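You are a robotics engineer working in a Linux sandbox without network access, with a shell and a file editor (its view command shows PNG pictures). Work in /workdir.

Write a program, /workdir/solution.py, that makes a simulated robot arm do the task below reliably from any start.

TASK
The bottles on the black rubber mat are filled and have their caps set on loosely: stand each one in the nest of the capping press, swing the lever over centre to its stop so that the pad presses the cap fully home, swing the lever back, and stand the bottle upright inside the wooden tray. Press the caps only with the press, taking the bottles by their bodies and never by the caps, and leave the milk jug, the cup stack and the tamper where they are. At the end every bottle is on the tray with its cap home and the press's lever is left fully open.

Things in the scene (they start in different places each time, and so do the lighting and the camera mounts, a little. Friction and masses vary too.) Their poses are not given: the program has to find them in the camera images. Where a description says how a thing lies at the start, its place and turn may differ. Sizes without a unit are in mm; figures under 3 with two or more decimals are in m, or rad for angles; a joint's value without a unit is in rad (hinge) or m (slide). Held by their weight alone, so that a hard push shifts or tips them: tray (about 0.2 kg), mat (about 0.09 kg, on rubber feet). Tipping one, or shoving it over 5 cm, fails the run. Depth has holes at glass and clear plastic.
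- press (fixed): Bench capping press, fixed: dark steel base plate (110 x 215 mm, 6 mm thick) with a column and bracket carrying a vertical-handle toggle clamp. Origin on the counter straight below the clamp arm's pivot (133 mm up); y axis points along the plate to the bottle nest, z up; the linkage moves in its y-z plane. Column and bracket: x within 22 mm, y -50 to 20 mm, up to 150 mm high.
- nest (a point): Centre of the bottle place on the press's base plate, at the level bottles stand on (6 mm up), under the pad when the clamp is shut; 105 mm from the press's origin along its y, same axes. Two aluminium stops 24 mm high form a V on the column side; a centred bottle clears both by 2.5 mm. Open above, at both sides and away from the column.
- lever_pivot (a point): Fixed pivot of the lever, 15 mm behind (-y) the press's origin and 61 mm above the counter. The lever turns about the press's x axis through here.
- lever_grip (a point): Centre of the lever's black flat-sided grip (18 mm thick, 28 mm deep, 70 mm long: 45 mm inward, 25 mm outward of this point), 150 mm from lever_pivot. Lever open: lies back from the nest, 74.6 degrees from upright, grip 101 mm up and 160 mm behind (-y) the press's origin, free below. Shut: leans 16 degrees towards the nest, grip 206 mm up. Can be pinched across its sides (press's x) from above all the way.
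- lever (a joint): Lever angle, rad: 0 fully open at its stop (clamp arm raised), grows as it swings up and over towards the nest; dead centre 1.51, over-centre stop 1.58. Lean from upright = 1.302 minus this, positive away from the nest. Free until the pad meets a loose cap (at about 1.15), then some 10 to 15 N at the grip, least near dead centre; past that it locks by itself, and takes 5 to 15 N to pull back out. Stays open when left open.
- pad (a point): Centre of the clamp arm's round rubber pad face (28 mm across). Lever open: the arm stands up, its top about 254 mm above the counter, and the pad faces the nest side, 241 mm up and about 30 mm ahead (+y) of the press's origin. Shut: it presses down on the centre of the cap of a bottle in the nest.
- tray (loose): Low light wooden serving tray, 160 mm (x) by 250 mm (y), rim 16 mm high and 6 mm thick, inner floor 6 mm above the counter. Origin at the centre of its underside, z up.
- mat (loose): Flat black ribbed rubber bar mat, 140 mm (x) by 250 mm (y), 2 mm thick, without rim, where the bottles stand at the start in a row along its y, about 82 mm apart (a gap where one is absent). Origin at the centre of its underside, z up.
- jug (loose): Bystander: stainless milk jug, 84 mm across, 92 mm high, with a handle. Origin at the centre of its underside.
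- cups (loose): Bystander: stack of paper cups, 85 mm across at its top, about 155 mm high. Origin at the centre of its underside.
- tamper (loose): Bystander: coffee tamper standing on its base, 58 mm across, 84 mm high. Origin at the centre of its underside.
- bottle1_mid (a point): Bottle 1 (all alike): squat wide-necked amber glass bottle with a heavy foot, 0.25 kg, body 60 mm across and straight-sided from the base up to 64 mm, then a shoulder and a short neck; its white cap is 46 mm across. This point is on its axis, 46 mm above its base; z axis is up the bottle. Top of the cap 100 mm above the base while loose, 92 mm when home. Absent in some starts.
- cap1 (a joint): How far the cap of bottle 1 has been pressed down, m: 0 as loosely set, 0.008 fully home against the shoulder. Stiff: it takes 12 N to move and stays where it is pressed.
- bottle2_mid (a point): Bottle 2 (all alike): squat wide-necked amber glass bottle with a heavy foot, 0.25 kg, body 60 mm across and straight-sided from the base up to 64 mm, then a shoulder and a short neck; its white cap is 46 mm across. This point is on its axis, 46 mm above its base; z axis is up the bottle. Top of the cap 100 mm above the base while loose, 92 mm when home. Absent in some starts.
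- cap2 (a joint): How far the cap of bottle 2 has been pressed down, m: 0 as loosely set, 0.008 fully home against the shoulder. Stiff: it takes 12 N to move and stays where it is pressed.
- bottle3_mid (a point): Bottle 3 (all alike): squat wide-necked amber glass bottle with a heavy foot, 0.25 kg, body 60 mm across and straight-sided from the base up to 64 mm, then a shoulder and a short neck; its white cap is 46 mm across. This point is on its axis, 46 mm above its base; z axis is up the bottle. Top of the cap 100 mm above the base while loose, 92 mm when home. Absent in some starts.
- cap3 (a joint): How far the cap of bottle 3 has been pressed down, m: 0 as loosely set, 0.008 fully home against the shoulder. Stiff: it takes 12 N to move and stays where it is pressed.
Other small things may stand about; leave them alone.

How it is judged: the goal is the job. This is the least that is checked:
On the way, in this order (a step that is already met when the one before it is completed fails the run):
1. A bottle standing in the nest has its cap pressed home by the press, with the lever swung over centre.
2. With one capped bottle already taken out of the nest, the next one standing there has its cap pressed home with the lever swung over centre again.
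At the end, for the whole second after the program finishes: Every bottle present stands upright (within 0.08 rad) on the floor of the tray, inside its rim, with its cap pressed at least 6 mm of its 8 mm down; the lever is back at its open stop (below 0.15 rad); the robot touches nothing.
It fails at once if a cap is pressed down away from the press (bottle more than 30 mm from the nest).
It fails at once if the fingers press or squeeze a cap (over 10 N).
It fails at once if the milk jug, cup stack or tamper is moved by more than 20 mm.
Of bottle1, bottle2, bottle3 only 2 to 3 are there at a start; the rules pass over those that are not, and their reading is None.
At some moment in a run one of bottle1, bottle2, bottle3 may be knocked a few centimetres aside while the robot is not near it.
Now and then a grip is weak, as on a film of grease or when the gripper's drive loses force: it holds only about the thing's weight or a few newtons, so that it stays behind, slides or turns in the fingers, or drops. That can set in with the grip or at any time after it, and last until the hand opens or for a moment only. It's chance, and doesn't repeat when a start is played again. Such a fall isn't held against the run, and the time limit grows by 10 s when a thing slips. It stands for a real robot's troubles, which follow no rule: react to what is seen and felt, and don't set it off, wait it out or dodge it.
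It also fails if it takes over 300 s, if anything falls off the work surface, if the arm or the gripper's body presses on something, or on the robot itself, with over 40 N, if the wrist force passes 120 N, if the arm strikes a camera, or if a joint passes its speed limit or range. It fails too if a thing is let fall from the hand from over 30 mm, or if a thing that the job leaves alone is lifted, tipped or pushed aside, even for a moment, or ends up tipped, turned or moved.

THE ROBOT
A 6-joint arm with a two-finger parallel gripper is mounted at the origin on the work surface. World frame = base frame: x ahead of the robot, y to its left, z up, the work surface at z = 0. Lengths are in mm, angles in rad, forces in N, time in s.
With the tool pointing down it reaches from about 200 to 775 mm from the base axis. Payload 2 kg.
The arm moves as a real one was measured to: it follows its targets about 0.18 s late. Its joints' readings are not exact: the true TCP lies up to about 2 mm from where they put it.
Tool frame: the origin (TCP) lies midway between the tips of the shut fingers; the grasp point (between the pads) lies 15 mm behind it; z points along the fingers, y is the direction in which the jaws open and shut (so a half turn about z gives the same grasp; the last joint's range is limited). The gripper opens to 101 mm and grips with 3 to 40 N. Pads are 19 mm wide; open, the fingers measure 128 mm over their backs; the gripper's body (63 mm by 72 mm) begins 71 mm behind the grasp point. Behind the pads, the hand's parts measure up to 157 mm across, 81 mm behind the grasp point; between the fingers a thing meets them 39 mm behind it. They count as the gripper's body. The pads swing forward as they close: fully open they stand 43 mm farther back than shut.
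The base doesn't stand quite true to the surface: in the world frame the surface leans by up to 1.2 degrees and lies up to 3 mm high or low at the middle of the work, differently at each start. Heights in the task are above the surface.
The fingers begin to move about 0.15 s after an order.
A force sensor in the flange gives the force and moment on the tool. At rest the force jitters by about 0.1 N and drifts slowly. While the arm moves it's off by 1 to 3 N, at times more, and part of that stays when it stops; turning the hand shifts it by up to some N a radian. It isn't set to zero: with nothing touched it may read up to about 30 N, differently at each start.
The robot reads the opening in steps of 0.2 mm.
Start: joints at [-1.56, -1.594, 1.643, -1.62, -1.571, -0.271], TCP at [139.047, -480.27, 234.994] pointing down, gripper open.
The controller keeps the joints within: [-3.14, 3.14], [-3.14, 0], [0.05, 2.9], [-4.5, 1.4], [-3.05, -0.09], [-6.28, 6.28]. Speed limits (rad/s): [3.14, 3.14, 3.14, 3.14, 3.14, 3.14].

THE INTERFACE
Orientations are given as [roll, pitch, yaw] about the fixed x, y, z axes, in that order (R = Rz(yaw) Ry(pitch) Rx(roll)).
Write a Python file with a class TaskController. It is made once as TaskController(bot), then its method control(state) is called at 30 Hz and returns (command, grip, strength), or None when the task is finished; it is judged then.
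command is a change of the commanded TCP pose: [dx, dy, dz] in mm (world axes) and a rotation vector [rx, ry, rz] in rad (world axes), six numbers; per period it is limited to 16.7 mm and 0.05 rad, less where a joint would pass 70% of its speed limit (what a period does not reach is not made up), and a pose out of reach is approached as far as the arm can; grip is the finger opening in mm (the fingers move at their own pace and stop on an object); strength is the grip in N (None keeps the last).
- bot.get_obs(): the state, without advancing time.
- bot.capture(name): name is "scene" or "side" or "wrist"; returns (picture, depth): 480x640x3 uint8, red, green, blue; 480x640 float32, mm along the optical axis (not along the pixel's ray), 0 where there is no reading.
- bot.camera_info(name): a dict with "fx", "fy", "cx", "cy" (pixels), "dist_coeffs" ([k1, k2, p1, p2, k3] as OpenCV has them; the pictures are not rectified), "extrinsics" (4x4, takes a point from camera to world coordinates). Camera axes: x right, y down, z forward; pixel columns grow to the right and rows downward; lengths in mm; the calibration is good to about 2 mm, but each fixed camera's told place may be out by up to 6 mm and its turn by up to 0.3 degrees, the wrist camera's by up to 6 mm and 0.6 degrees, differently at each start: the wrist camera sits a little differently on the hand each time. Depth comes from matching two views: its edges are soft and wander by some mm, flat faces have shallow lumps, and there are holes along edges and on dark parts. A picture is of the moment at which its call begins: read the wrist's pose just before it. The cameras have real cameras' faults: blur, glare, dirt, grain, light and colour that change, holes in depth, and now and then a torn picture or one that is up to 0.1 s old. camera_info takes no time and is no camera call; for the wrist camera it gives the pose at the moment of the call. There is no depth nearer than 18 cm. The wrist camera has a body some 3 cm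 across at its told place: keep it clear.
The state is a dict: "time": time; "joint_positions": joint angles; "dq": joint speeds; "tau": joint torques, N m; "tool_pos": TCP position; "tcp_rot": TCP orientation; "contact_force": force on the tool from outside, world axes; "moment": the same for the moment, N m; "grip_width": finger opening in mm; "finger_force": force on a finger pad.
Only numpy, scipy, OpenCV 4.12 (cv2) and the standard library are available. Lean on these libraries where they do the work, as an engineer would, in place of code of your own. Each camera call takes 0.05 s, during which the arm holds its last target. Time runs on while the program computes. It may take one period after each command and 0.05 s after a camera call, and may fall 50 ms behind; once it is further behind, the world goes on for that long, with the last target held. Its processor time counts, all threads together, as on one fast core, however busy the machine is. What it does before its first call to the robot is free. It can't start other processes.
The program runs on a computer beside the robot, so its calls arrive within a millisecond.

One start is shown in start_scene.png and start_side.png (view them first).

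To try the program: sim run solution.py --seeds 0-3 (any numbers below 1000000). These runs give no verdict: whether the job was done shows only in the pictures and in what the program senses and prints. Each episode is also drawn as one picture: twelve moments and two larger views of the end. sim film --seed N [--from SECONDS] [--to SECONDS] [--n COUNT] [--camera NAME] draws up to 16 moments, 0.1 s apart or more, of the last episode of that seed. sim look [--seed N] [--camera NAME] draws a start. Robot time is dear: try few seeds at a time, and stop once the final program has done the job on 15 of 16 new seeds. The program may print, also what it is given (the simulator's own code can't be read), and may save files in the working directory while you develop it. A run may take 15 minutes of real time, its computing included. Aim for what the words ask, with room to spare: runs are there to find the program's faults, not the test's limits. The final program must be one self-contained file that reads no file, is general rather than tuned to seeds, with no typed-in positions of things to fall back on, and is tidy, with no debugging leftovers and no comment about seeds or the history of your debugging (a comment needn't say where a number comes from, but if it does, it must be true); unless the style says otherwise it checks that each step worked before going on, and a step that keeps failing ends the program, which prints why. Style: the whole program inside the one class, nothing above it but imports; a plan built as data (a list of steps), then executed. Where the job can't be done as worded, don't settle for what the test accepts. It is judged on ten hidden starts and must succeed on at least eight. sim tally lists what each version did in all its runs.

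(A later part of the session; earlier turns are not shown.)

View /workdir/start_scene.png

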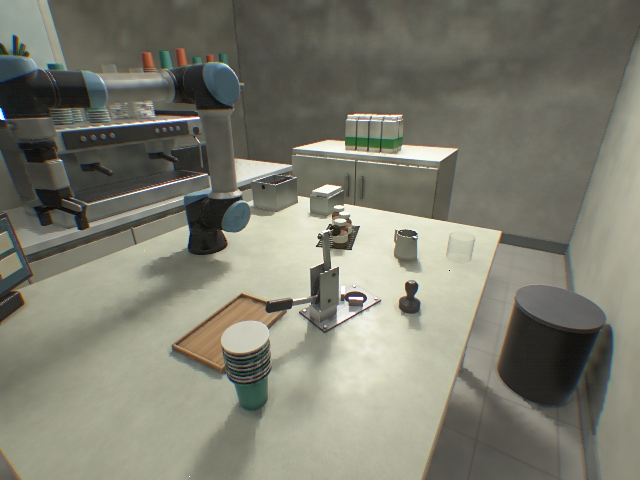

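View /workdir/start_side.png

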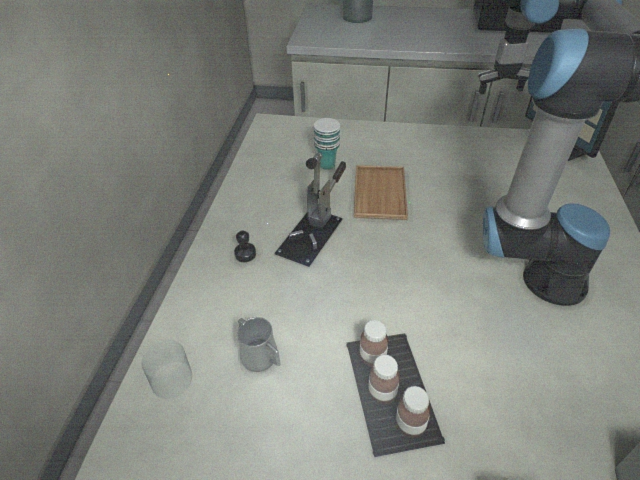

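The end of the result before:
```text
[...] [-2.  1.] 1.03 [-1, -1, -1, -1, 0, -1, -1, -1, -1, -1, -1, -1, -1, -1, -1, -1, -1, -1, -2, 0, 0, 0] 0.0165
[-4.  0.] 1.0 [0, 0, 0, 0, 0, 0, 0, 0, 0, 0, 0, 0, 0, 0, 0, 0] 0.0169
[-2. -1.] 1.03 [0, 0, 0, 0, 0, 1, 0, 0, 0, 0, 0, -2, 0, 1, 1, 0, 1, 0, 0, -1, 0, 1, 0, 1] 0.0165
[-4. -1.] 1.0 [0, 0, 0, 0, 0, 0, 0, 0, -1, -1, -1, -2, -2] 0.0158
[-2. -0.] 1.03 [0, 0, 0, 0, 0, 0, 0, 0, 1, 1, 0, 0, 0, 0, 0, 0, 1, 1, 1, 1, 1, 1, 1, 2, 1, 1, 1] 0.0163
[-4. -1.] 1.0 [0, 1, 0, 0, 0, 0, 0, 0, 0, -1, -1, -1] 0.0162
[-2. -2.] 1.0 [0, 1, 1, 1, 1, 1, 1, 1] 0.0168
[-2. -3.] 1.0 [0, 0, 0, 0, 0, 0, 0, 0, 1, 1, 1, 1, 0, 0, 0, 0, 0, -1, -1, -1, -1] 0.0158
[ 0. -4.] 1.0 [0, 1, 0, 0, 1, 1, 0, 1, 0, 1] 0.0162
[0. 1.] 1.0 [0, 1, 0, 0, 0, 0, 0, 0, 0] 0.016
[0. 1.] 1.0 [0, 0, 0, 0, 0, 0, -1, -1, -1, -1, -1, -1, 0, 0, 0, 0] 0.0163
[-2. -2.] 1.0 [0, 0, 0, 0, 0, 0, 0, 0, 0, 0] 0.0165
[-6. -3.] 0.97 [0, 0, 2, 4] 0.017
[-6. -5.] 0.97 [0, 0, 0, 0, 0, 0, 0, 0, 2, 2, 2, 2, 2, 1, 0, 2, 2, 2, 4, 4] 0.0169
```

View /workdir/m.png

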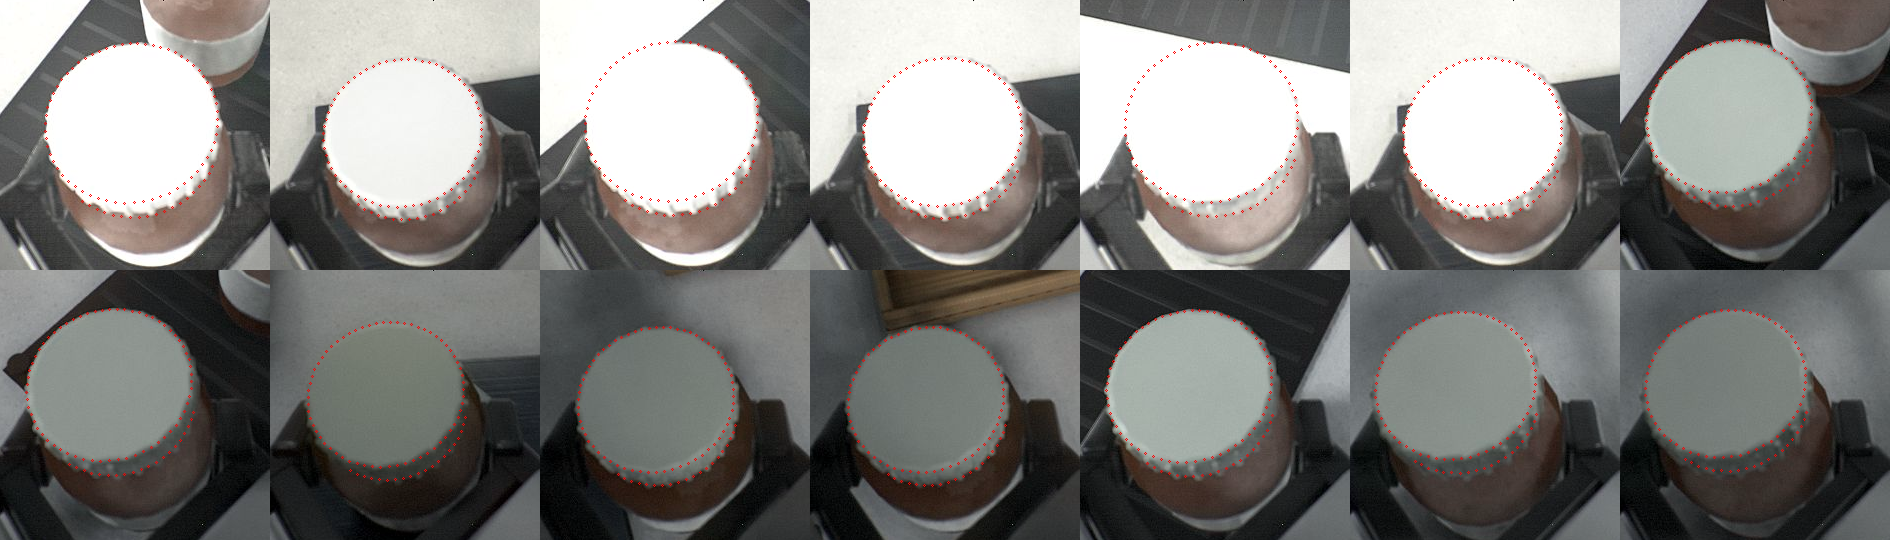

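```bash
cd /workdir; python3 - <<'E'
from rl import *
R=rl(0);print(R['shots'][-1]['st']['joint_positions'],R['shots'][-1]['st']['tool_pos'])
from ed import Ed
e=Ed()
e.rep("""        return self.project(view, bottle.top + np.array(
            [np.vstack([(self.CAP_RADIUS + side - self.DR) * radial, (self.CAP_RADIUS + side + self.DL) * near - self.CAP_SKIRT * bottle.axis])
             for side in (-0.45, 0.45)]))""","""        rims = [np.vstack([(radius - 0.7) * radial, radius * near - self.CAP_SKIRT * bottle.axis])
                for radius in (self.CAP_RADIUS - 0.45, self.CAP_RADIUS + 0.45)]
        return self.project(view, bottle.top + rims)""")
e.rep("""        sc = np.log(4.0 + cv2.absdiff(inner, outer).max(axis=2)).mean(axis=1); self.sc = sc.max()
        return pixels[:, np.argmax(sc)]""","""        return pixels[:, np.argmax(np.log(4.0 + cv2.absdiff(inner, outer).max(axis=2)).sum(axis=1))]""")
e.rep("BOTTLE_RADIUS, CAP_RADIUS, CAP_LOOSE, CAP_HOME = 30, 23, 100, 92","BOTTLE_RADIUS, CAP_RADIUS, CAP_SKIRT, CAP_LOOSE, CAP_HOME = 30, 23, 13, 100, 92")
e.rep("ATTEMPTS = 4","ATTEMPTS = 5")
e.fn("execute",'''
    def execute(self):
        failures, index, failed = {}, 0, False
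        while index < len(plan := self.make_plan()):
            name, action, back = plan[index]
            try:
                if failed:
                    yield from self.release_lever()
                yield from action()
            except self.Failed as reason:
                failures[name] = failures.get(name, 0) + 1
                self.say(f"{name}: failed, {reason}")
                if failures[name] >= self.ATTEMPTS or self.state["time"] > self.TIME_LIMIT:
                    self.say(f"giving up: could not {name}, because {reason}")
                    return
                index, failed = index - back, True
            else:
                self.say(f"{name}: done")
                index, failed = index + 1, False
        self.say(f"all {len(self.bottles)} bottles are capped and stand in the tray")

    def say(self, message):
        print(f"{self.state['time']:5.1f} s  {message}")
''')
e.rep("""print(f"{self.state['time']:5.1f} s  a bottle is found""","""self.say(f"a bottle is found""")
e.rep("""        yield from self.swing(max(1.1, self.lever.angle), 0.9)
        yield from self.swing(self.DEAD_CENTRE + 0.02, 0.45)
        self.require((yield from self.seat(self.LEVER_STOP + 0.15, 20))""","""        for goal, speed in ((self.PAD_MEETS_CAP - 0.05, 0.9), (self.LEVER_STOP - 0.02, 0.45)):
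            if self.lever.angle < goal:
                yield from self.swing(goal, speed)
        self.require((yield from self.seat(self.LEVER_STOP + 0.2, 20))""")
e.rep("""        yield from self.swing(min(1.2, self.lever.angle), 0.5)
        yield from self.swing(0.04, 0.9)
        yield from self.seat(-0.1, 6)
""","""        for goal, speed in ((self.PAD_MEETS_CAP, 0.5), (0.06, 0.9)):
            if self.lever.angle > goal:
                yield from self.swing(goal, speed)
        yield from self.seat(-0.15, 8)
""")
e.rep("""    LEVER_LENGTH, LEVER_LEAN, DEAD_CENTRE, LEVER_STOP = 150, 1.302, 1.51, 1.58
    LEVER_OPEN = 0.08
""","""    LEVER_LENGTH, LEVER_LEAN = 150, 1.302
    LEVER_OPEN, PAD_MEETS_CAP, LEVER_STOP = 0.08, 1.15, 1.58     # lever angles; below the first it counts as open
""")
e.rep("""        poses = [self.grip_pose(point, heading, back) for back in np.linspace(self.STAND_OFF - 20, 0, 8)]
""","""        lean = np.eye(4)    # a leaning bottle is gripped with the hand leaning alike, so the lift rights it
        lean[:3, :3] = Rotation.from_rotvec(np.cross([0, 0, 1], bottle.axis)).as_matrix()
        poses = [self.shift(point) @ lean @ self.grip_pose(np.zeros(3), heading, back)
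                 for back in np.linspace(self.STAND_OFF - 15, 0, 8)]
""")
e.rep("""        bottle.watched = True
""","""        bottle.watched = True
""")
e.rep("""            bottle.top = self.pad_centre() + [0, 0, self.cap_height(bottle) - self.GRIP_HEIGHT - self.CARRY_GAP]
""","")
e.rep("""        yield from self.set_fingers(self.BOTTLE_OPENING, 20)
        pose = self.commanded_pose()
        yield from self.glide([pose @ self.shift([0, 0, -self.STAND_OFF])], 150)
""","""        yield from self.set_fingers(self.BOTTLE_OPENING, 20)
        if np.linalg.norm(self.pad_centre() - self.grip_point(bottle)) > 0:
            pass
        yield from self.glide([self.commanded_pose() @ self.shift([0, 0, -self.STAND_OFF])], 150)
""".replace("""        if np.linalg.norm(self.pad_centre() - self.grip_point(bottle)) > 0:
            pass
""",""))
e.rep("""                break
        yield from self.halt()
""","""                break
        yield from self.halt()
        bottle.top = self.pad_centre() + [0, 0, self.cap_height(bottle) - self.GRIP_HEIGHT]
""")
e.rep("def lower(self, careful=False)","def lower(self, bottle, careful=False)");e.rep("self.lower(careful=True)","self.lower(bottle, careful=True)");e.rep("self.lower()","self.lower(bottle)")
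e.rep("""        wanted = min(25, self.clearance(np.array([self.joints, goal])).min() - 4)
""","""        ends = np.array([self.joints, goal])
        room_at_ends, places = self.clearance(ends), self.forward(ends)[:, :3, 3]
""")
e.rep("""            if self.clearance(samples).min() > max(wanted, 0):
                if not (yield from self.follow(samples, self.force_guard(35), 0.4)):
                    raise self.Failed("the arm met something")
                return
""","""            from_ends = np.linalg.norm(self.forward(samples)[:, None, :3, 3] - places, axis=-1)
            wanted = np.minimum((room_at_ends - 5 + 0.1 * from_ends).min(axis=1), 25)
            if np.all(self.clearance(samples) > wanted):
                self.require((yield from self.follow(samples, self.force_guard(35), 0.4)), "the arm met something")
                return
""")
e.save()
s=open('wrap.txt').read()
s=s.replace("def lower(s,**k):","def lower(s,b,**k):").replace("Base.lower(s,**k)","Base.lower(s,b,**k)").replace("print('   hold minscore',h[:,1].min().round(2),'maxshift',abs(h[:,2:]).max(0),","print('   hold',h[:,3].min().round(),h[:,3].max().round(),h[-6:,3].round(),")
s+='''    def travel(s,pose,**k):
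        try: yield from Base.travel(s,pose,**k)
        except s.Failed:
            g=s.solve(pose); print('   travel failed',s.joints,g,s.clearance(np.array([s.joints,g]))); raise
'''
open('wrap.txt','w').write(s)
E
cat > inj.txt <<'E'
    n_inj=0; t_inj=None
    def lever_step(s,turn):
        a=s.lever.angle
        if s.n_inj==0 and turn>0 and a>1.3 or s.n_inj==1 and turn<0 and a>1.5 or s.n_inj==2 and turn>0 and .6<a<.8 or s.n_inj==3 and turn<0 and a<.9:
            s.n_inj+=1; s.opening=24; print('   INJECT',round(a,2))
        return (yield from Base.lever_step(s,turn))
E
cat solution.py wrap.txt inj.txt > dev.py; time sim run dev.py --seeds 1
```

```text
[-0.49 -1.91  2.73 -2.77 -0.78 -1.05] [442.38 184.31  93.  ]
seed 1: ran (207.15 s, 3.28 s of it while the program computed)
  peaks (forces smoothed over 0.04 s; joint_speed as a share of its limit): {'wrist_N': 28.15, 'joint_speed': 0.51}
  printed:
      6.2 s  survey the counter: done
       cal [ 4.76 -1.29  1.09] [ 4.6   0.46  6.1  -1.98] [(8, 0.46), (47, 0.28), (48, 0.41), (48, 0.25), (48, 0.52), (38, 0.38), (48, 0.68)]
       press [565.34  60.27] 0.06
     13.0 s  locate the press: done
       tray True [334.5 379.5] [168. 258.]
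     16.1 s  locate the tray: done
     18.6 s  locate the bottles: done
       21.4 sight True moved [ 1.55  1.07 -1.04] press-local [-130.1  -221.62  100.76] axis [0. 0.] [21.86  1.04  0.27  0.01]
       hold -2.0 0.0 [-1. -2. -2. -2. -2. -2.] w 59.0 ff 37.5
       lowered: base z 4.3
       34.8 sight True moved [-0.83  0.22 -0.64] press-local [ -0.64 106.79 103.69] axis [0. 0.] [22.25  1.03  0.22  0.01]
     34.8 s  stand bottle 1 in the nest: done
       INJECT 1.31
     43.6 s  shut the lever on bottle 1: failed, the lever slipped out of the fingers
       lever seen 1.18 believed 1.41 play [ 1.02 -1.7 ]
     48.0 s  a bottle is found 69 mm from its place
     48.0 s  stand bottle 1 in the nest: done
       seat True 1.64 [0.88 0.04]
     56.3 s  shut the lever on bottle 1: done
       INJECT 1.64
     56.5 s  open the lever from bottle 1: failed, the lever slipped out of the fingers
       lever seen 1.58 believed 1.62 play [0.88 0.11]
       seat True -0.074 [0.55 2.96]
       lever seen -0.0 believed -0.07 play [0.55 2.96]
     72.0 s  open the lever from bottle 1: done
       75.0 sight True moved [ 0.21 -1.88  0.85] press-local [ -0.55 104.9   96.54] axis [0. 0.] [22.31  1.03  0.2   0.  ]
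       hold -1.0 0.0 [0. 0. 0. 0. 0. 0.] w 58.9 ff 39.6
       lowered: base z 4.6
       86.5 sight True moved [-0.67  0.19 -0.23] press-local [-234.78  408.3    96.33] axis [0. 0.] [22.24  1.05  0.2   0.01]
     86.5 s  stand bottle 1 in the tray: done
       89.4 sight True moved [ 0.32  0.48 -1.21] press-local [-180.36 -244.94  100.51] axis [0. 0.] [22.34  1.03  0.21  0.01]
       hold -1.0 0.0 [-1. -1. -1. -1. -1. -1.] w 59.0 ff 37.4
       lowered: base z 4.3
       102.8 sight True moved [-0.38  0.65 -0.74] press-local [ -0.09 107.18 103.53] axis [0. 0.] [22.25  1.04  0.18  0.01]
    102.8 s  stand bottle 2 in the nest: done
       INJECT 0.63
    110.1 s  shut the lever on bottle 2: failed, the lever slipped out of the fingers
       lever seen 1.16 believed 0.81 play [ 0.66 -0.38]
    112.6 s  stand bottle 2 in the nest: done
       seat True 1.638 [0.93 0.01]
    120.0 s  shut the lever on bottle 2: done
       INJECT 0.88
    122.2 s  open the lever from bottle 2: failed, the lever slipped out of the fingers
       lever seen 1.29 believed 0.7 play [0.94 0.29]
       seat True -0.05 [0.47 2.82]
       lever seen -0.0 believed -0.05 play [0.47 2.82]
    136.2 s  open the lever from bottle 2: done
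       139.1 sight True moved [ 0.21 -2.28  0.87] press-local [ -0.03 104.88  96.4 ] axis [0. 0.] [22.34  1.05  0.2   0.01]
       hold 0.0 1.0 [1. 1. 1. 1. 1. 1.] w 58.9 ff 39.5
       lowered: base z 5.4
       151.7 sight True moved [-0.44 -0.57  0.23] press-local [-181.47  331.08   97.66] axis [0. 0.] [22.35  1.05  0.19  0.01]
    151.7 s  stand bottle 2 in the tray: done
       155.0 sight True moved [ 1.4  -3.13 -1.56] press-local [-147.05 -389.32   99.89] axis [0. 0.] [22.14  1.04  0.19  0.01]
       hold -2.0 1.0 [-1.  0. -1. -2.  1.  1.] w 58.9 ff 38.5
       lowered: base z 3.9
       169.8 sight True moved [-0.46  0.18 -0.42] press-local [ -0.26 106.71 103.5 ] axis [0. 0.] [22.19  1.03  0.18  0.  ]
    169.8 s  stand bottle 3 in the nest: done
       seat True 1.676 [ 1.1  -1.55]
    181.1 s  shut the lever on bottle 3: done
       seat True -0.008 [ 0.85 -0.2 ]
       lever seen -0.0 believed -0.01 play [ 0.85 -0.2 ]
    188.4 s  open the lever from bottle 3: done
       191.2 sight True moved [ 0.19 -2.06  0.85] press-local [ -0.2  104.64  96.36] axis [0. 0.] [22.5   1.05  0.19  0.  ]
       hold 0.0 1.0 [0. 1. 1. 1. 1. 1.] w 58.9 ff 39.7
       lowered: base z 5.6
       203.3 sight True moved [-0.58 -1.04  0.32] press-local [-186.27  257.73   97.95] axis [0. 0.] [22.27  1.05  0.18  0.01]
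    203.3 s  stand bottle 3 in the tray: done
       tray True [334.5 376.5] [168. 264.]
    205.4 s  inspect the tray: done
    205.4 s  all 3 bottles are capped and stand in the tray
    saved 2
    tray-local [array([-27.3,  -2.5,  97.4]), array([-27.4,  69.4,  97.8]), array([ 30.2, -75. ,  97.6])]
seed 1 drawn, picture: /workdir/pics/film_10_1.png
1 run

real	13m56.938s
user	0m0.051s
sys	0m0.027s
```

```bash
cd /workdir; python3 - <<'E'
from rl import *
import collections
for k in (0,1,2): print(collections.Counter((x['n'],x['tag']) for x in rl(k)['shots']))
E
cat > probe3.py <<'E'
import numpy as np,time
class TaskController:
    def __init__(s,bot): s.bot=bot;s.n=0
    def control(s,st):
        s.n+=1
        if s.n==1:
            for n in ('wrist','side','scene'):
                L=[]
                for i in range(3): t=time.time();s.bot.capture(n);L.append(round(time.time()-t,2))
                print(n,L)
            s.t=time.time()
        if s.n==91: print('3 s of sim',time.time()-s.t);return None
        return np.zeros(6),101,20
E
time sim run probe3.py --seeds 1; uptime
```

```text
Counter({('wrist', 'carry'): 120, ('wrist', ''): 29, ('side', ''): 21, ('scene', ''): 21})
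Counter({('wrist', 'carry'): 163, ('wrist', ''): 33, ('side', ''): 23, ('scene', ''): 23})
Counter({('wrist', 'carry'): 168, ('wrist', ''): 30, ('side', ''): 20, ('scene', ''): 20})
seed 1: ran (4.75 s)
  peaks (forces smoothed over 0.04 s; joint_speed as a share of its limit): {'wrist_N': 0.04, 'joint_speed': 0.0}
  printed:
    wrist [3.43, 1.38, 1.4]
    side [1.8, 1.36, 1.38]
    scene [1.58, 1.34, 1.39]
    3 s of sim 7.130847215652466
seed 1 drawn, picture: /workdir/pics/film_11_1.png
1 run
 07:08:24 up 57 min,  0 users,  load average: 0.88, 0.96, 0.98

real	0m30.551s
user	0m0.062s
sys	0m0.040s
```

```bash
cd /workdir; python3 - <<'E'
from rl import *
R=rl(2);T=R['trace']
for C in carries(R):
    t0,t1=C[0]['st']['time'],C[-1]['st']['time'];m=(T[:,0]>t0)&(T[:,0]<t1);F=T[m,9]
    print(round(t1-t0,1),'Fz',(F-F[0])[::8].round(1),'\n  d3 max',np.sort(abs(F[23:]-F[20:-3]))[-4:],'ff',T[m,11].min().round(1),T[m,11].max().round(1))
m=(T[:,0]>29.5)&(T[:,0]<34)
print(T[m][::3][:,[0,3,6,7,8,9,10,11]])
m=(T[:,0]>21.4)&(T[:,0]<25)
print(T[m][::3][:,[0,3,6,7,8,9,10,11]])
E
```

```text
7.5 Fz [ 0.  -7.1 -7.5 -7.7 -7.2 -7.  -7.6 -7.9 -7.7 -6.6 -7.1 -6.8 -6.5 -7.2 -7.1 -7.3 -6.8 -7.  -8.  -7.5 -7.3 -6.8 -7.3] 
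  d3 max [1.67 2.01 2.19 2.36] ff 36.1 37.5
5.5 Fz [ 0.  -5.3 -5.1 -5.6 -5.5 -4.4 -4.8 -4.3 -5.2 -5.3 -4.7 -6.4 -4.7 -5.4 -5.9 -5.2 -5.6] 
  d3 max [1.77 1.94 2.38 2.72] ff 39.6 39.9
7.5 Fz [ 0.  -6.4 -6.2 -6.3 -5.3 -6.  -6.2 -4.5 -4.6 -6.7 -4.9 -5.2 -7.1 -5.9 -5.7 -5.5 -4.6 -6.4 -5.2 -6.5 -5.6 -5.2 -5.1] 
  d3 max [1.82 1.86 1.91 2.68] ff 36.7 37.4
6.6 Fz [ 0.  -4.8 -4.8 -4.7 -4.7 -4.1 -5.8 -5.4 -4.4 -3.7 -3.3 -3.5 -4.4 -4.1 -4.4 -4.3 -4.2 -5.  -4.8 -4.8] 
  d3 max [1.86 1.93 2.07 2.3 ] ff 39.5 39.8
8.8 Fz [ 0.  -5.3 -5.1 -6.1 -6.  -5.5 -5.1 -4.7 -4.5 -5.5 -4.9 -5.3 -4.7 -5.2 -4.8 -5.1 -5.  -5.2 -4.6 -4.4 -5.3 -3.9 -4.7 -4.4 -5.8 -4.4 -5. ] 
  d3 max [1.49 1.63 2.25 2.36] ff 38.5 38.7
6.2 Fz [ 0.  -5.5 -5.  -5.  -5.  -4.6 -5.4 -4.8 -5.  -3.2 -5.2 -4.7 -5.2 -4.6 -5.4 -5.4 -4.9 -4.5 -4.9] 
  d3 max [2.07 2.12 2.95 3.12] ff 39.6 40.0
[[29.52 45.68 46.77 -2.22 -2.21 -4.93 59.04 37.52]
 [29.62 45.69 46.72 -1.93 -2.66 -4.11 59.04 37.52]
 [29.77 45.59 46.7  -3.65 -1.59 -4.08 59.04 37.51]
 [29.88 45.7  46.49 -3.45 -1.47 -3.97 59.04 37.53]
 [29.98 45.87 46.24 -2.97 -1.06 -4.56 59.04 37.52]
 [30.12 45.8  46.03 -2.62 -0.51 -4.29 59.04 37.53]
 [30.23 45.74 45.92 -2.13 -0.41 -4.47 59.04 37.53]
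 [30.38 45.44 45.91 -1.18 -1.2  -3.76 59.04 37.54]
 [30.48 45.4  45.93 -1.47 -0.94 -3.86 59.04 37.53]
 [30.62 45.35 45.96 -2.1  -3.08 -3.72 59.04 37.53]
 [30.73 45.4  45.97 -2.55 -1.16 -4.32 59.04 37.53]
 [30.82 45.44 45.97 -1.96 -2.4  -4.21 59.04 37.53]
 [30.98 45.48 45.97 -1.95 -1.89 -4.41 59.04 37.53]
 [31.07 45.49 45.97 -2.1  -1.71 -4.47 59.04 37.53]
 [31.27 45.49 45.97 -2.35 -2.01 -4.25 59.04 37.53]
 [31.38 45.47 44.89 -2.39 -1.8  -4.25 59.04 37.53]
 [31.48 44.95 41.97 -2.34 -1.71 -3.87 59.04 37.53]
 [31.57 43.14 39.05 -2.77 -1.81 -4.05 59.04 37.53]
 [31.68 40.63 37.97 -2.58 -1.57 -4.93 59.04 37.53]
 [31.77 38.76 37.95 -2.77 -1.84 -4.51 59.04 37.53]
 [31.88 37.89 37.44 -3.25 -1.53 -3.83 59.04 37.53]
 [31.98 37.36 36.64 -2.87 -1.17 -3.88 59.04 37.53]
 [32.08 36.7  35.84 -2.88 -1.46 -4.22 59.04 37.53]
 [32.17 35.95 35.04 -2.8  -1.85 -4.24 59.04 37.53]
 [32.27 35.17 34.24 -2.74 -2.2  -3.68 59.04 37.53]
 [32.38 34.37 33.44 -2.61 -1.22 -3.85 59.04 37.53]
 [32.48 33.58 32.64 -2.85 -1.58 -3.45 59.04 37.53]
 [32.58 32.77 31.84 -2.8  -1.87 -3.91 59.04 37.53]
 [32.67 32.33 31.04 -3.56 -1.86  0.49 59.04 37.68]
 [32.77 32.29 32.33 -3.96 -1.76  2.5  59.04 37.84]
 [32.88 32.34 32.31 -2.56 -1.86  0.41 59.04 37.76]
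 [32.98 32.36 32.31 -3.67 -2.03  0.42 59.04 37.72]
 [33.08 32.36 32.31 -3.67 -2.02  0.08 59.04 37.71]
 [33.17 32.29 32.31 -3.3  -2.11 -0.53 68.32  0.  ]
 [33.27 32.3  32.31 -3.48 -2.11 -0.62 80.8   0.  ]
 [33.38 32.3  32.31 -3.22 -2.16 -0.72 81.92  0.  ]
 [33.48 32.31 32.31 -3.04 -2.33 -0.79 81.92  0.  ]
 [33.58 32.3  32.39 -3.05 -2.22 -0.63 81.92  0.  ]
 [33.67 32.4  35.26 -2.74 -1.75 -0.81 81.92  0.  ]
 [33.77 33.89 44.26 -1.35 -1.5  -2.24 81.92  0.  ]
 [33.88 39.35 55.28 -2.12 -2.02 -1.16 81.92  0.  ]
 [33.98 48.22 65.56 -1.16 -3.21 -2.66 81.92  0.  ]]
[[21.57 90.63 90.63 -0.   -3.98 -1.13 81.92  0.  ]
 [21.68 90.61 89.86  0.11 -3.99 -1.09 81.92  0.  ]
 [21.77 90.15 85.68  0.76 -3.8  -0.93 81.92  0.  ]
 [21.88 87.83 79.08 -0.04 -4.13 -0.49 81.92  0.  ]
 [21.98 83.11 72.52 -0.9  -4.63 -2.25 81.92  0.  ]
 [22.07 77.14 66.06  1.15 -3.59 -1.   81.92  0.  ]
 [22.18 70.83 59.61 -0.13 -2.9  -1.99 81.92  0.  ]
 [22.27 64.41 53.16  1.19 -4.09 -0.65 81.92  0.  ]
 [22.38 58.   46.7  -0.19 -4.45 -1.03 81.92  0.  ]
 [22.48 51.54 40.25  0.96 -3.73 -0.83 81.92  0.  ]
 [22.57 45.11 34.46  0.72 -2.48 -0.79 81.92  0.  ]
 [22.68 39.04 31.72  0.59 -4.34 -1.1  81.92  0.  ]
 [22.77 34.66 31.44  1.   -4.15 -0.52 81.92  0.  ]
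 [22.88 32.62 31.44  0.37 -3.48 -0.78 81.92  0.  ]
 [22.98 31.8  31.44  0.17 -3.46 -0.94 81.92  0.  ]
 [23.07 31.56 31.44 -0.34 -2.69 -0.64 81.92  0.  ]
 [23.18 31.48 31.44 -0.15 -3.09 -0.83 81.92  0.  ]
 [23.27 31.46 31.44 -0.12 -3.32 -0.83 80.8   0.  ]
 [23.38 31.44 31.44 -0.08 -3.49 -0.84 68.48  0.  ]
 [23.48 31.73 31.44 -0.73 -0.87  2.81 59.04 36.1 ]
 [23.57 31.7  31.44 -1.17 -1.21  2.87 59.04 36.11]
 [23.68 31.71 31.44 -1.5  -1.23  2.89 59.04 36.11]
 [23.88 31.71 31.62 -1.27 -1.07  2.9  59.04 36.11]
 [23.98 31.74 33.65 -0.26 -2.44  0.17 59.04 36.34]
 [24.12 32.77 38.03 -0.35 -3.96 -4.18 59.04 37.49]
 [24.23 35.31 41.64 -0.49 -3.56 -4.36 59.04 37.49]
 [24.38 39.88 42.66 -0.12 -3.71 -4.5  59.04 37.49]
 [24.48 41.38 42.68 -0.14 -3.98 -4.94 59.04 37.49]
 [24.62 42.14 42.68 -0.01 -3.59 -5.01 59.04 37.5 ]
 [24.73 42.27 42.68  0.22 -3.62 -4.63 59.04 37.5 ]
 [24.88 42.31 42.68  0.05 -3.75 -4.73 59.04 37.5 ]]
```

```bash
cd /workdir; python3 - <<'E'
from ed import Ed
e=Ed()
e.fn("hold_guard",'''
    def hold_guard(self, bottle):
        """A check that tells when the hold on a bottle has weakened or the bottle has moved in the fingers.

        It feels the fingers all the time and looks at the cap with the wrist camera at intervals along the
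        way; these are short near the tray, which a low-hanging bottle would shove.
        """
        outline = self.track_outline(self.cap_outline(bottle), range(-12, 13, 2), (-0.03, 0, 0.03))
        looked_at = self.pad_centre()

        def shifted():
            down = np.mean(self.track_outline(outline, (-2, 0, 2), (-0.08, -0.04, 0)) - outline, axis=(0, 1))[1]
            self.holdlog.append((self.state["time"], 1, 0, down))
            return not -12 < down < 7    # pixels; sliding down by 5 mm makes about 7

        def slipped(look=False):
            nonlocal looked_at
            if self.state["grip_width"] < 2 * self.BOTTLE_RADIUS - 4 or self.state["finger_force"] < 10:
                return True
            here = self.pad_centre()
            if not look and np.linalg.norm(here - looked_at) < (45 if self.to_tray(here) < 55 else 130):
                return False
            looked_at = here
            return shifted() and shifted()    # one picture may be torn
        return slipped
''')
e.rep("def cap_outline(self, view, bottle):","def cap_outline(self, bottle):")
e.rep('''visible edges: its top rim and the near part of its lower rim."""
''','''top rim and the near part of its lower rim."""
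        view = SimpleNamespace(name="wrist", info=self.bot.camera_info("wrist"))
''')
e.rep("""        for part, speed in ((poses[:1], 50), (poses, 140)):
            pushed = self.force_guard(15)
            done = yield from self.glide(part, speed, lambda: held() or pushed(), turn=0.7)
            if not done or held(now=True):
                yield from self.halt()
                yield from self.lower(bottle, careful=True)
                raise self.Failed("the bottle slipped or met something")
""","""        slipped, pushed = self.hold_guard(bottle), self.force_guard(20)
        carried = (yield from self.glide(poses[:1], 60, pushed)) and not slipped(look=True)
        if carried:
            pushed = self.force_guard(15)
            carried = yield from self.glide(poses, 170, lambda: slipped() or pushed(), turn=0.9)
        yield from self.lower(bottle, 40 if carried else 15)
        self.require(carried, "the bottle slipped or met something")
""")
e.rep("        held = self.hold_guard(bottle)\n","")
e.rep("            yield from self.lower(bottle)\n","")
e.rep("def lower(self, bottle, careful=False)","def lower(self, bottle, speed)")
e.rep("for gap, speed in ((4, 12 if careful else 30), (-4, 8)):","for gap, pace in ((3, speed), (-4, 10)):")
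e.rep("self.glide([pose], speed, touched, settle=0)","self.glide([pose], pace, touched, settle=0)")
e.rep("-self.STAND_OFF])], 150)","-self.STAND_OFF])], 220, settle=0.4)")
e.rep("self.glide(poses, 100, self.force_guard(12))","self.glide(poses, 120, self.force_guard(12))")
e.rep("turn=1.0, settle=0.35):","turn=1.0, settle=0.2):")
e.rep("self.glide([self.above_lever()], 300)","self.glide([self.above_lever()], 400, settle=0.35)")
e.rep("self.glide([pose], 100, self.force_guard(12))","self.glide([pose], 130, self.force_guard(12))")
e.rep("for _ in range(36):","for _ in range(18):")
e.rep("((self.PAD_MEETS_CAP - 0.05, 0.9), (self.LEVER_STOP - 0.02, 0.45))","((self.PAD_MEETS_CAP - 0.05, 1.2), (self.LEVER_STOP - 0.02, 0.6))")
e.rep("((self.PAD_MEETS_CAP, 0.5), (0.06, 0.9))","((self.PAD_MEETS_CAP, 0.7), (0.06, 1.2))")
e.rep("sense * 0.06 / self.RATE","sense * 0.1 / self.RATE")
e.rep("self.seat(-0.15, 8)","self.seat(-0.15, 9)")
e.fn("displaced_bottles",'''
    def displaced_bottles(self, bottles):
        """Those of the bottles that a fixed camera misses at their places and that none sees there."""
        unseen, missed = [bottle for bottle in bottles if bottle.watched], []
        for name in ("side", "scene"):
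            if unseen:
                view = self.capture(name)
                points, eye = self.cloud(view), self.camera_pose(view)[:3, 3]
                for bottle in list(unseen):
                    shift = self.cap_shift(points, eye, bottle.top)
                    if shift is not None and np.linalg.norm(shift) < 11:
                        unseen.remove(bottle)
                    elif shift is not None:
                        missed.append(bottle)
        return [bottle for bottle in unseen if bottle in missed]
''')
e.rep("def watch_bottles(self):","def watch_bottles(self, bottles):")
e.rep("displaced = self.displaced_bottles()","displaced = self.displaced_bottles(bottles)")
e.rep('''"""Finds again any bottle that has''','''"""Finds again any of the bottles that has''')
e.rep("all(bottle is not self.current for bottle in self.displaced_bottles())","not self.displaced_bottles([self.current])")
e.rep("""        yield from self.watch_bottles()
        self.current =""","""        yield from self.watch_bottles(self.bottles)
        self.current =""")
e.rep("""        yield from self.watch_bottles()
        yield from self.transfer""","""        yield from self.watch_bottles(self.bottles)
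        yield from self.transfer""")
e.rep("elif not (yield from self.watch_bottles()):","elif not (yield from self.watch_bottles([other for other in self.bottles if other is not bottle])):")
e.rep('''        """A step did not work; the message says why."""
''','''        """A step did not work; the message says why."""

    class Bottle:
        def __init__(self, top, axis):
            self.top, self.axis = top, axis     # centre of the cap's top, and the direction up the bottle
            self.capped = False
            self.loose_top = None               # height of the cap in the nest before it was pressed
            self.watched = True                 # off after a false alarm from the fixed cameras
''')
e.rep("""[SimpleNamespace(top=cap.top, axis=cap.axis, capped=False, loose_top=None, watched=True)
                        for cap in caps]""","[self.Bottle(cap.top, cap.axis) for cap in caps]")
e.rep("if any(seen is bottle for seen in self.update_bottles(view)):","if bottle in self.update_bottles(view):")
e.rep('if any(seen is bottle for seen in self.update_bottles(self.capture("wrist"))):','if bottle in self.update_bottles(self.capture("wrist")):')
e.rep("if not any(other is bottle for other in seen):","if bottle not in seen:")
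e.rep("yield from self.travel(hover)","yield from self.travel(hover, settle=0.1)")
e.rep("def travel(self, pose, turn_ahead=(0,)):","def travel(self, pose, turn_ahead=(0,), settle=0.35):")
e.rep("self.force_guard(35), 0.4))","self.force_guard(35), settle))")
e.save()
s=open('wrap.txt').read()
s=s.replace("def lower(s,b,**k):","def lower(s,b,*k):").replace("Base.lower(s,b,**k)","Base.lower(s,b,*k)")
s=s.replace("print('saved',k)","print('saved',k,'shots',len(s.shots),'wall',round(time.time()-s.t0))").replace("import pickle, os","import pickle, os, time").replace("s.log=[];","s.t0=time.time(); s.log=[];")
open('wrap.txt','w').write(s)
E
cat solution.py wrap.txt > dev.py; time sim run dev.py --seeds 2-5 > o.txt; cat o.txt
```

```text
seed 2: ran (157.38 s, 4.18 s of it while the program computed)
  peaks (forces smoothed over 0.04 s; joint_speed as a share of its limit): {'wrist_N': 31.63, 'joint_speed': 0.52}
  printed:
      6.0 s  survey the counter: done
       cal [ 0.12 -3.39 -1.9 ] [ 1.86 -4.06 -2.53 -2.41] [(10, 0.3), (42, 0.48), (46, 0.23), (48, 0.31), (48, 0.19), (43, 0.63), (48, 0.38)]
       press [600.29  67.09] 0.1
     12.6 s  locate the press: done
       tray True [433.17 400.9 ] [166.63 258.28]
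     15.6 s  locate the tray: done
     18.1 s  locate the bottles: done
       21.1 sight True moved [ 0.68  0.35 -0.72] press-local [-199.65 -251.77  101.43] axis [0. 0.] [21.72  1.08  0.18  0.01]
       lowered: base z 4.9
       hold 0.0 1.0 [0. 0. 0. 1.] w 59.0 ff 37.8
       31.2 sight True moved [-0.73  0.42 -0.76] press-local [ -0.47 106.98 104.17] axis [0. 0.] [21.88  1.04  0.2   0.01]
     31.2 s  stand bottle 1 in the nest: done
       seat True 1.687 [ 0.74 -1.16]
     39.9 s  shut the lever on bottle 1: done
       seat True -0.02 [ 0.48 -0.37]
       lever seen -0.0 believed -0.02 play [ 0.48 -0.37]
     45.7 s  open the lever from bottle 1: done
       48.6 sight True moved [ 0.4  -2.27  0.76] press-local [ -0.29 104.68  96.92] axis [0. 0.] [22.36  1.06  0.17  0.01]
       lowered: base z 5.3
       hold -1.0 0.0 [ 0. -1. -1. -1. -1. -1.] w 58.9 ff 39.9
       57.5 sight True moved [-0.32  0.79 -0.26] press-local [-95.16 417.04  97.08] axis [0. 0.] [22.46  1.04  0.21  0.02]
     57.5 s  stand bottle 1 in the tray: done
       60.9 sight True moved [ 0.49 -0.97 -0.46] press-local [-227.74 -335.93  101.14] axis [0. 0.] [22.02  1.05  0.19  0.01]
       tray True [431.46 400.  ] [168.22 266.8 ]
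     65.2 s  a bottle is found 29 mm from its place
       68.2 sight True moved [ 0.02  0.02 -0.04] press-local [-227.72 -335.91  101.11] axis [0. 0.] [21.96  1.07  0.21  0.01]
       lowered: base z 4.8
       hold 0.0 1.0 [0. 0. 1. 0. 0.] w 59.0 ff 37.7
       79.2 sight True moved [-0.56  0.4  -0.77] press-local [ -0.21 106.93 104.04] axis [0. 0.] [22.13  1.03  0.2   0.01]
     79.2 s  stand bottle 2 in the nest: done
       seat True 1.687 [ 0.65 -1.15]
     87.8 s  shut the lever on bottle 2: done
       seat True -0.02 [ 0.44 -0.17]
       lever seen -0.0 believed -0.02 play [ 0.44 -0.17]
     93.7 s  open the lever from bottle 2: done
       96.5 sight True moved [ 0.06 -2.07  0.8 ] press-local [ -0.34 104.86  96.84] axis [0. 0.] [22.22  1.04  0.17  0.01]
       lowered: base z 5.5
       hold 0.0 1.0 [0. 1. 0. 1. 0.] w 58.9 ff 39.7
       105.8 sight True moved [-0.54 -0.34  0.14] press-local [-107.89  343.6    97.69] axis [0. 0.] [22.16  1.05  0.19  0.02]
    105.8 s  stand bottle 2 in the tray: done
       109.0 sight True moved [-0.43 -0.34  0.29] press-local [-262.69 -409.68  101.54] axis [0. 0.] [22.19  1.04  0.19  0.  ]
       lowered: base z 5.2
       hold 7.0 7.0 [7. 7.] w 58.9 ff 45.5
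       114.6 sight True moved [-0.34  0.65 -3.62] press-local [-262.78 -409.1   101.59] axis [0. 0.] [22.04  1.05  0.19  0.  ]
    114.6 s  stand bottle 3 in the nest: failed, the bottle slipped or met something
       115.9 sight True moved [-0.23  0.19 -0.06] press-local [-262.99 -408.89  101.53] axis [0. 0.] [21.9   1.06  0.18  0.01]
       lowered: base z 5.2
       hold -1.0 0.0 [ 0.  0.  0.  0. -1.] w 58.9 ff 37.7
       127.1 sight True moved [ 0.05  0.57 -1.25] press-local [  0.29 107.02 103.97] axis [0. 0.] [22.    1.04  0.19  0.  ]
    127.1 s  stand bottle 3 in the nest: done
       seat True 1.687 [ 0.68 -1.26]
    135.7 s  shut the lever on bottle 3: done
       seat True -0.02 [ 0.39 -0.53]
       lever seen -0.0 believed -0.02 play [ 0.39 -0.53]
    141.6 s  open the lever from bottle 3: done
       144.3 sight True moved [ 0.08 -2.41  0.83] press-local [  0.13 104.62  96.79] axis [0. 0.] [22.    1.04  0.19  0.01]
       lowered: base z 5.6
       hold 0.0 0.0 [0. 0. 0. 0. 0.] w 58.9 ff 39.9
       154.1 sight True moved [-0.83 -0.35  0.45] press-local [-175.45  278.95   98.03] axis [0. 0.] [22.2   1.05  0.21  0.  ]
    154.1 s  stand bottle 3 in the tray: done
       tray True [431.57 403.58] [166.23 260.28]
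    155.8 s  inspect the tray: done
    155.8 s  all 3 bottles are capped and stand in the tray
    saved 6 shots 94 wall 528
    tray-local [array([29.9, 74.3, 98. ]), array([-27.7,   3.4,  97.9]), array([ -8.9, -88. ,  97.6])]
seed 3: ran (46.36 s, 2.14 s of it while the program computed)
  peaks (forces smoothed over 0.04 s; joint_speed as a share of its limit): {'wrist_N': 1.67, 'joint_speed': 0.5}
  printed:
      6.0 s  survey the counter: done
      8.4 s  locate the press: failed, there is no clear pose to look from
     15.2 s  survey the counter: done
     17.5 s  locate the press: failed, there is no clear pose to look from
     24.3 s  survey the counter: done
     26.7 s  locate the press: failed, there is no clear pose to look from
     33.5 s  survey the counter: done
     35.9 s  locate the press: failed, there is no clear pose to look from
     42.6 s  survey the counter: done
     44.9 s  locate the press: failed, there is no clear pose to look from
     44.9 s  giving up: could not locate the press, because there is no clear pose to look from
    saved 3 shots 35 wall 167
seed 4: ran (136.45 s, 2.65 s of it while the program computed)
  peaks (forces smoothed over 0.04 s; joint_speed as a share of its limit): {'wrist_N': 30.23, 'joint_speed': 0.51}
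  printed:
      6.0 s  survey the counter: done
       cal [ 0.52  4.48 -5.33] [ 5.95  0.09  7.94 -2.63] [(12, 0.65), (45, 0.34), (47, 0.31), (45, 0.24), (48, 0.36), (43, 0.51), (48, 0.24)]
       press [654.68  41.16] 0.35
     12.8 s  locate the press: done
       tray True [492.  373.5] [165. 258.]
     15.4 s  locate the tray: done
     17.7 s  locate the bottles: done
       20.0 sight True moved [ 0.96  3.38 -1.55] press-local [-127.08 -120.25  100.33] axis [0. 0.] [22.26  1.05  0.2   0.01]
       lowered: base z 3.9
       hold -1.0 0.0 [ 0. -1. -1.] w 58.9 ff 37.7
       29.5 sight True moved [-0.11  0.56 -0.37] press-local [  0.24 107.03 103.48] axis [0. 0.] [22.32  1.04  0.19  0.01]
     29.5 s  stand bottle 1 in the nest: done
       seat True 1.7 [ 0.88 -1.79]
     37.9 s  shut the lever on bottle 1: done
       seat True -0.017 [ 0.75 -0.87]
       lever seen -0.0 believed -0.02 play [ 0.75 -0.87]
     43.8 s  open the lever from bottle 1: done
       46.6 sight True moved [ 0.17 -2.52  0.79] press-local [ -0.46 104.6   96.27] axis [0. 0.] [22.05  1.04  0.19  0.  ]
       lowered: base z 4.5
       hold 0.0 2.0 [1. 0. 0. 1. 0. 2.] w 58.9 ff 39.7
       55.6 sight True moved [-0.55  0.35 -0.5 ] press-local [ 11.74 427.15  96.03] axis [0. 0.] [22.19  1.05  0.2   0.01]
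     55.6 s  stand bottle 1 in the tray: done
       58.6 sight True moved [ 0.49 -0.91 -0.01] press-local [-149.7  -205.33  100.53] axis [0. 0.] [22.44  1.06  0.26  0.01]
       lowered: base z 4.0
       hold 0.0 1.0 [0. 1. 1. 0.] w 58.9 ff 37.5
       68.7 sight True moved [-0.42  0.27 -0.55] press-local [ -0.08 106.88 103.46] axis [0. 0.] [22.28  1.05  0.2   0.01]
     68.7 s  stand bottle 2 in the nest: done
       seat True 1.7 [ 0.81 -1.92]
     77.2 s  shut the lever on bottle 2: done
       seat True -0.017 [ 0.74 -0.94]
       lever seen -0.0 believed -0.02 play [ 0.74 -0.94]
     83.0 s  open the lever from bottle 2: done
       85.8 sight True moved [ 0.77 -2.36  0.83] press-local [ -0.16 104.4   96.29] axis [0. 0.] [22.02  1.04  0.21  0.  ]
       lowered: base z 4.7
       hold 0.0 1.0 [0. 0. 1. 0. 0. 0.] w 58.9 ff 39.9
       94.8 sight True moved [-0.56 -0.69 -0.08] press-local [-40.62 367.51  96.64] axis [0. 0.] [21.99  1.04  0.23  0.  ]
     94.8 s  stand bottle 2 in the tray: done
       97.5 sight True moved [-1.58 -2.55 -0.18] press-local [-177.37 -274.8   100.71] axis [0. 0.] [22.15  1.06  0.19  0.01]
       lowered: base z 3.8
       hold -1.0 0.0 [ 0.  0. -1. -1.] w 59.0 ff 33.0
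       107.5 sight True moved [-0.63  0.13 -0.15] press-local [ -0.42 106.82 103.65] axis [0. 0.] [22.12  1.04  0.19  0.01]
    107.5 s  stand bottle 3 in the nest: done
       seat True 1.7 [ 0.87 -1.78]
    116.0 s  shut the lever on bottle 3: done
       seat True -0.017 [ 0.73 -0.88]
       lever seen -0.0 believed -0.02 play [ 0.73 -0.88]
    121.9 s  open the lever from bottle 3: done
       124.5 sight True moved [ 0.58 -2.22  0.8 ] press-local [ -0.63 104.54  96.45] axis [0. 0.] [22.08  1.04  0.22  0.01]
       lowered: base z 5.0
       hold -1.0 1.0 [ 1.  0. -1. -1.] w 58.9 ff 39.8
       133.4 sight True moved [-0.61 -0.4   0.22] press-local [-92.62 308.99  97.26] axis [0. 0.] [22.08  1.06  0.2   0.01]
    133.4 s  stand bottle 3 in the tray: done
       tray True [492.  373.5] [165. 258.]
    134.8 s  inspect the tray: done
    134.8 s  all 3 bottles are capped and stand in the tray
    saved 5 shots 76 wall 484
    tray-local [array([-28.2, -71.9,  97.9]), array([29. , 70.8, 98. ]), array([ 0.9, -1. , 97.9])]
seed 5: ran (127.92 s, 2.58 s of it while the program computed)
  peaks (forces smoothed over 0.04 s; joint_speed as a share of its limit): {'wrist_N': 29.5, 'joint_speed': 0.52}
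  printed:
      5.9 s  survey the counter: done
       cal [-0.9   5.5   2.16] [ 2.51 -0.24 -2.78 -3.24] [(8, 0.11), (39, 0.18), (47, 0.35), (47, 0.56), (48, 0.38), (42, 0.48), (48, 0.52)]
       press [619.78  85.21] 0.13
     12.4 s  locate the press: done
       tray True [ 368.14 -220.21] [167.35 258.9 ]
     14.8 s  locate the tray: done
     17.0 s  locate the bottles: done
       19.3 sight True moved [1.27 0.29 0.05] press-local [-159.78  236.38  101.85] axis [0. 0.] [22.23  1.07  0.22  0.01]
       lowered: base z 5.0
       hold 0.0 2.0 [0. 2.] w 59.0 ff 37.7
       27.5 sight True moved [-2.07  7.12 -4.04] press-local [-18.67 187.21 100.95] axis [-0.02  0.13] [22.27  1.03  0.22  0.13]
     27.5 s  stand bottle 1 in the nest: failed, the bottle slipped or met something
       28.8 sight True moved [-0.15 -0.02 -0.22] press-local [-18.81 187.21 100.72] axis [-0.02  0.12] [22.35  1.05  0.18  0.13]
       lowered: base z 4.3
       hold 0.0 0.0 [0.] w 58.9 ff 39.7
       35.9 sight True moved [-0.66  0.21 -0.26] press-local [ -0.43 106.76 104.01] axis [0. 0.] [22.32  1.04  0.2   0.01]
     35.9 s  stand bottle 1 in the nest: done
       seat True 1.667 [ 1.01 -1.25]
     44.3 s  shut the lever on bottle 1: done
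       seat True -0.017 [ 0.57 -0.75]
       lever seen -0.0 believed -0.02 play [ 0.57 -0.75]
     50.1 s  open the lever from bottle 1: done
       52.9 sight True moved [ 0.62 -1.67  0.62] press-local [ -0.04 105.02  96.63] axis [0. 0.] [22.23  1.03  0.21  0.01]
       lowered: base z 3.1
       hold 0.0 0.0 [0. 0.] w 58.9 ff 40.0
       61.4 sight True moved [ 2.41 -3.95 -1.26] press-local [-118.53   72.57   93.88] axis [0. 0.] [22.32  1.05  0.21  0.06]
     61.4 s  stand bottle 1 in the tray: failed, the bottle slipped or met something
     61.4 s  stand bottle 1 in the nest: done
     61.4 s  shut the lever on bottle 1: done
     61.4 s  open the lever from bottle 1: done
       62.8 sight True moved [-0.22 -0.01  0.24] press-local [-118.75   72.59   94.12] axis [0. 0.] [22.1   1.06  0.2   0.06]
     64.8 s  a bottle is found 42 mm from its place
       66.9 sight True moved [ 0.38 -0.18 -0.14] press-local [-118.66   72.62   94.06] axis [0. 0.] [22.22  1.08  0.2   0.06]
       lowered: base z 8.9
       hold 1.0 1.0 [1. 1. 1. 1. 1.] w 59.7 ff 36.9
       75.2 sight True moved [-1.54  1.89 -2.09] press-local [-249.37 -200.97   98.78] axis [0. 0.] [22.2   1.04  0.23  0.01]
     75.2 s  stand bottle 1 in the tray: done
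       78.7 sight True moved [ 2.23  0.79 -1.55] press-local [-121.07  277.25  100.27] axis [0. 0.] [22.22  1.04  0.19  0.01]
       lowered: base z 4.3
       hold -2.0 -1.0 [-1. -2.] w 59.0 ff 38.2
       86.6 sight True moved [-0.54  0.27 -0.42] press-local [ -0.27 106.84 103.88] axis [0. 0.] [22.19  1.04  0.21  0.01]
     86.6 s  stand bottle 2 in the nest: done
       seat True 1.667 [ 0.96 -1.24]
     95.1 s  shut the lever on bottle 2: done
       seat True -0.017 [ 0.5  -0.55]
       lever seen -0.0 believed -0.02 play [ 0.5  -0.55]
    100.9 s  open the lever from bottle 2: done
       103.8 sight True moved [ 0.36 -1.7   0.65] press-local [ -0.14 105.11  96.53] axis [0. 0.] [21.97  1.04  0.2   0.01]
       lowered: base z -0.5
       hold -1.0 -1.0 [-1. -1.] w 58.9 ff 39.8
       113.0 sight True moved [-0.63 -0.17  0.53] press-local [-123.79   54.99   92.02] axis [0. 0.] [22.14  1.04  0.2   0.01]
    113.0 s  stand bottle 2 in the tray: failed, the bottle slipped or met something
    113.0 s  stand bottle 2 in the nest: done
    113.0 s  shut the lever on bottle 2: done
    113.0 s  open the lever from bottle 2: done
       114.4 sight True moved [-0.63  0.08  0.33] press-local [-124.4    55.16   92.35] axis [0. 0.] [22.06  1.06  0.2   0.01]
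       lowered: base z 7.2
       hold 0.0 1.0 [0. 1. 0. 0. 0. 0.] w 59.0 ff 37.8
       124.0 sight True moved [-0.92 -0.69 -0.35] press-local [-274.32 -347.38   98.8 ] axis [0. 0.] [21.72  1.04  0.19  0.02]
    124.0 s  stand bottle 2 in the tray: done
       tray True [ 368.27 -220.4 ] [167.4 258.7]
    126.4 s  inspect the tray: done
    126.4 s  all 2 bottles are capped and stand in the tray
    saved 4 shots 77 wall 446
    tray-local [array([-25.4, -74.4,  98. ]), array([-27.3,  71.2,  97.7])]
seed 2 drawn, picture: /workdir/pics/film_15_2.png
seed 3 drawn, picture: /workdir/pics/film_15_3.png
seed 4 drawn, picture: /workdir/pics/film_15_4.png
seed 5 drawn, picture: /workdir/pics/film_15_5.png
4 run

real	9m3.222s
user	0m0.069s
sys	0m0.031s
```

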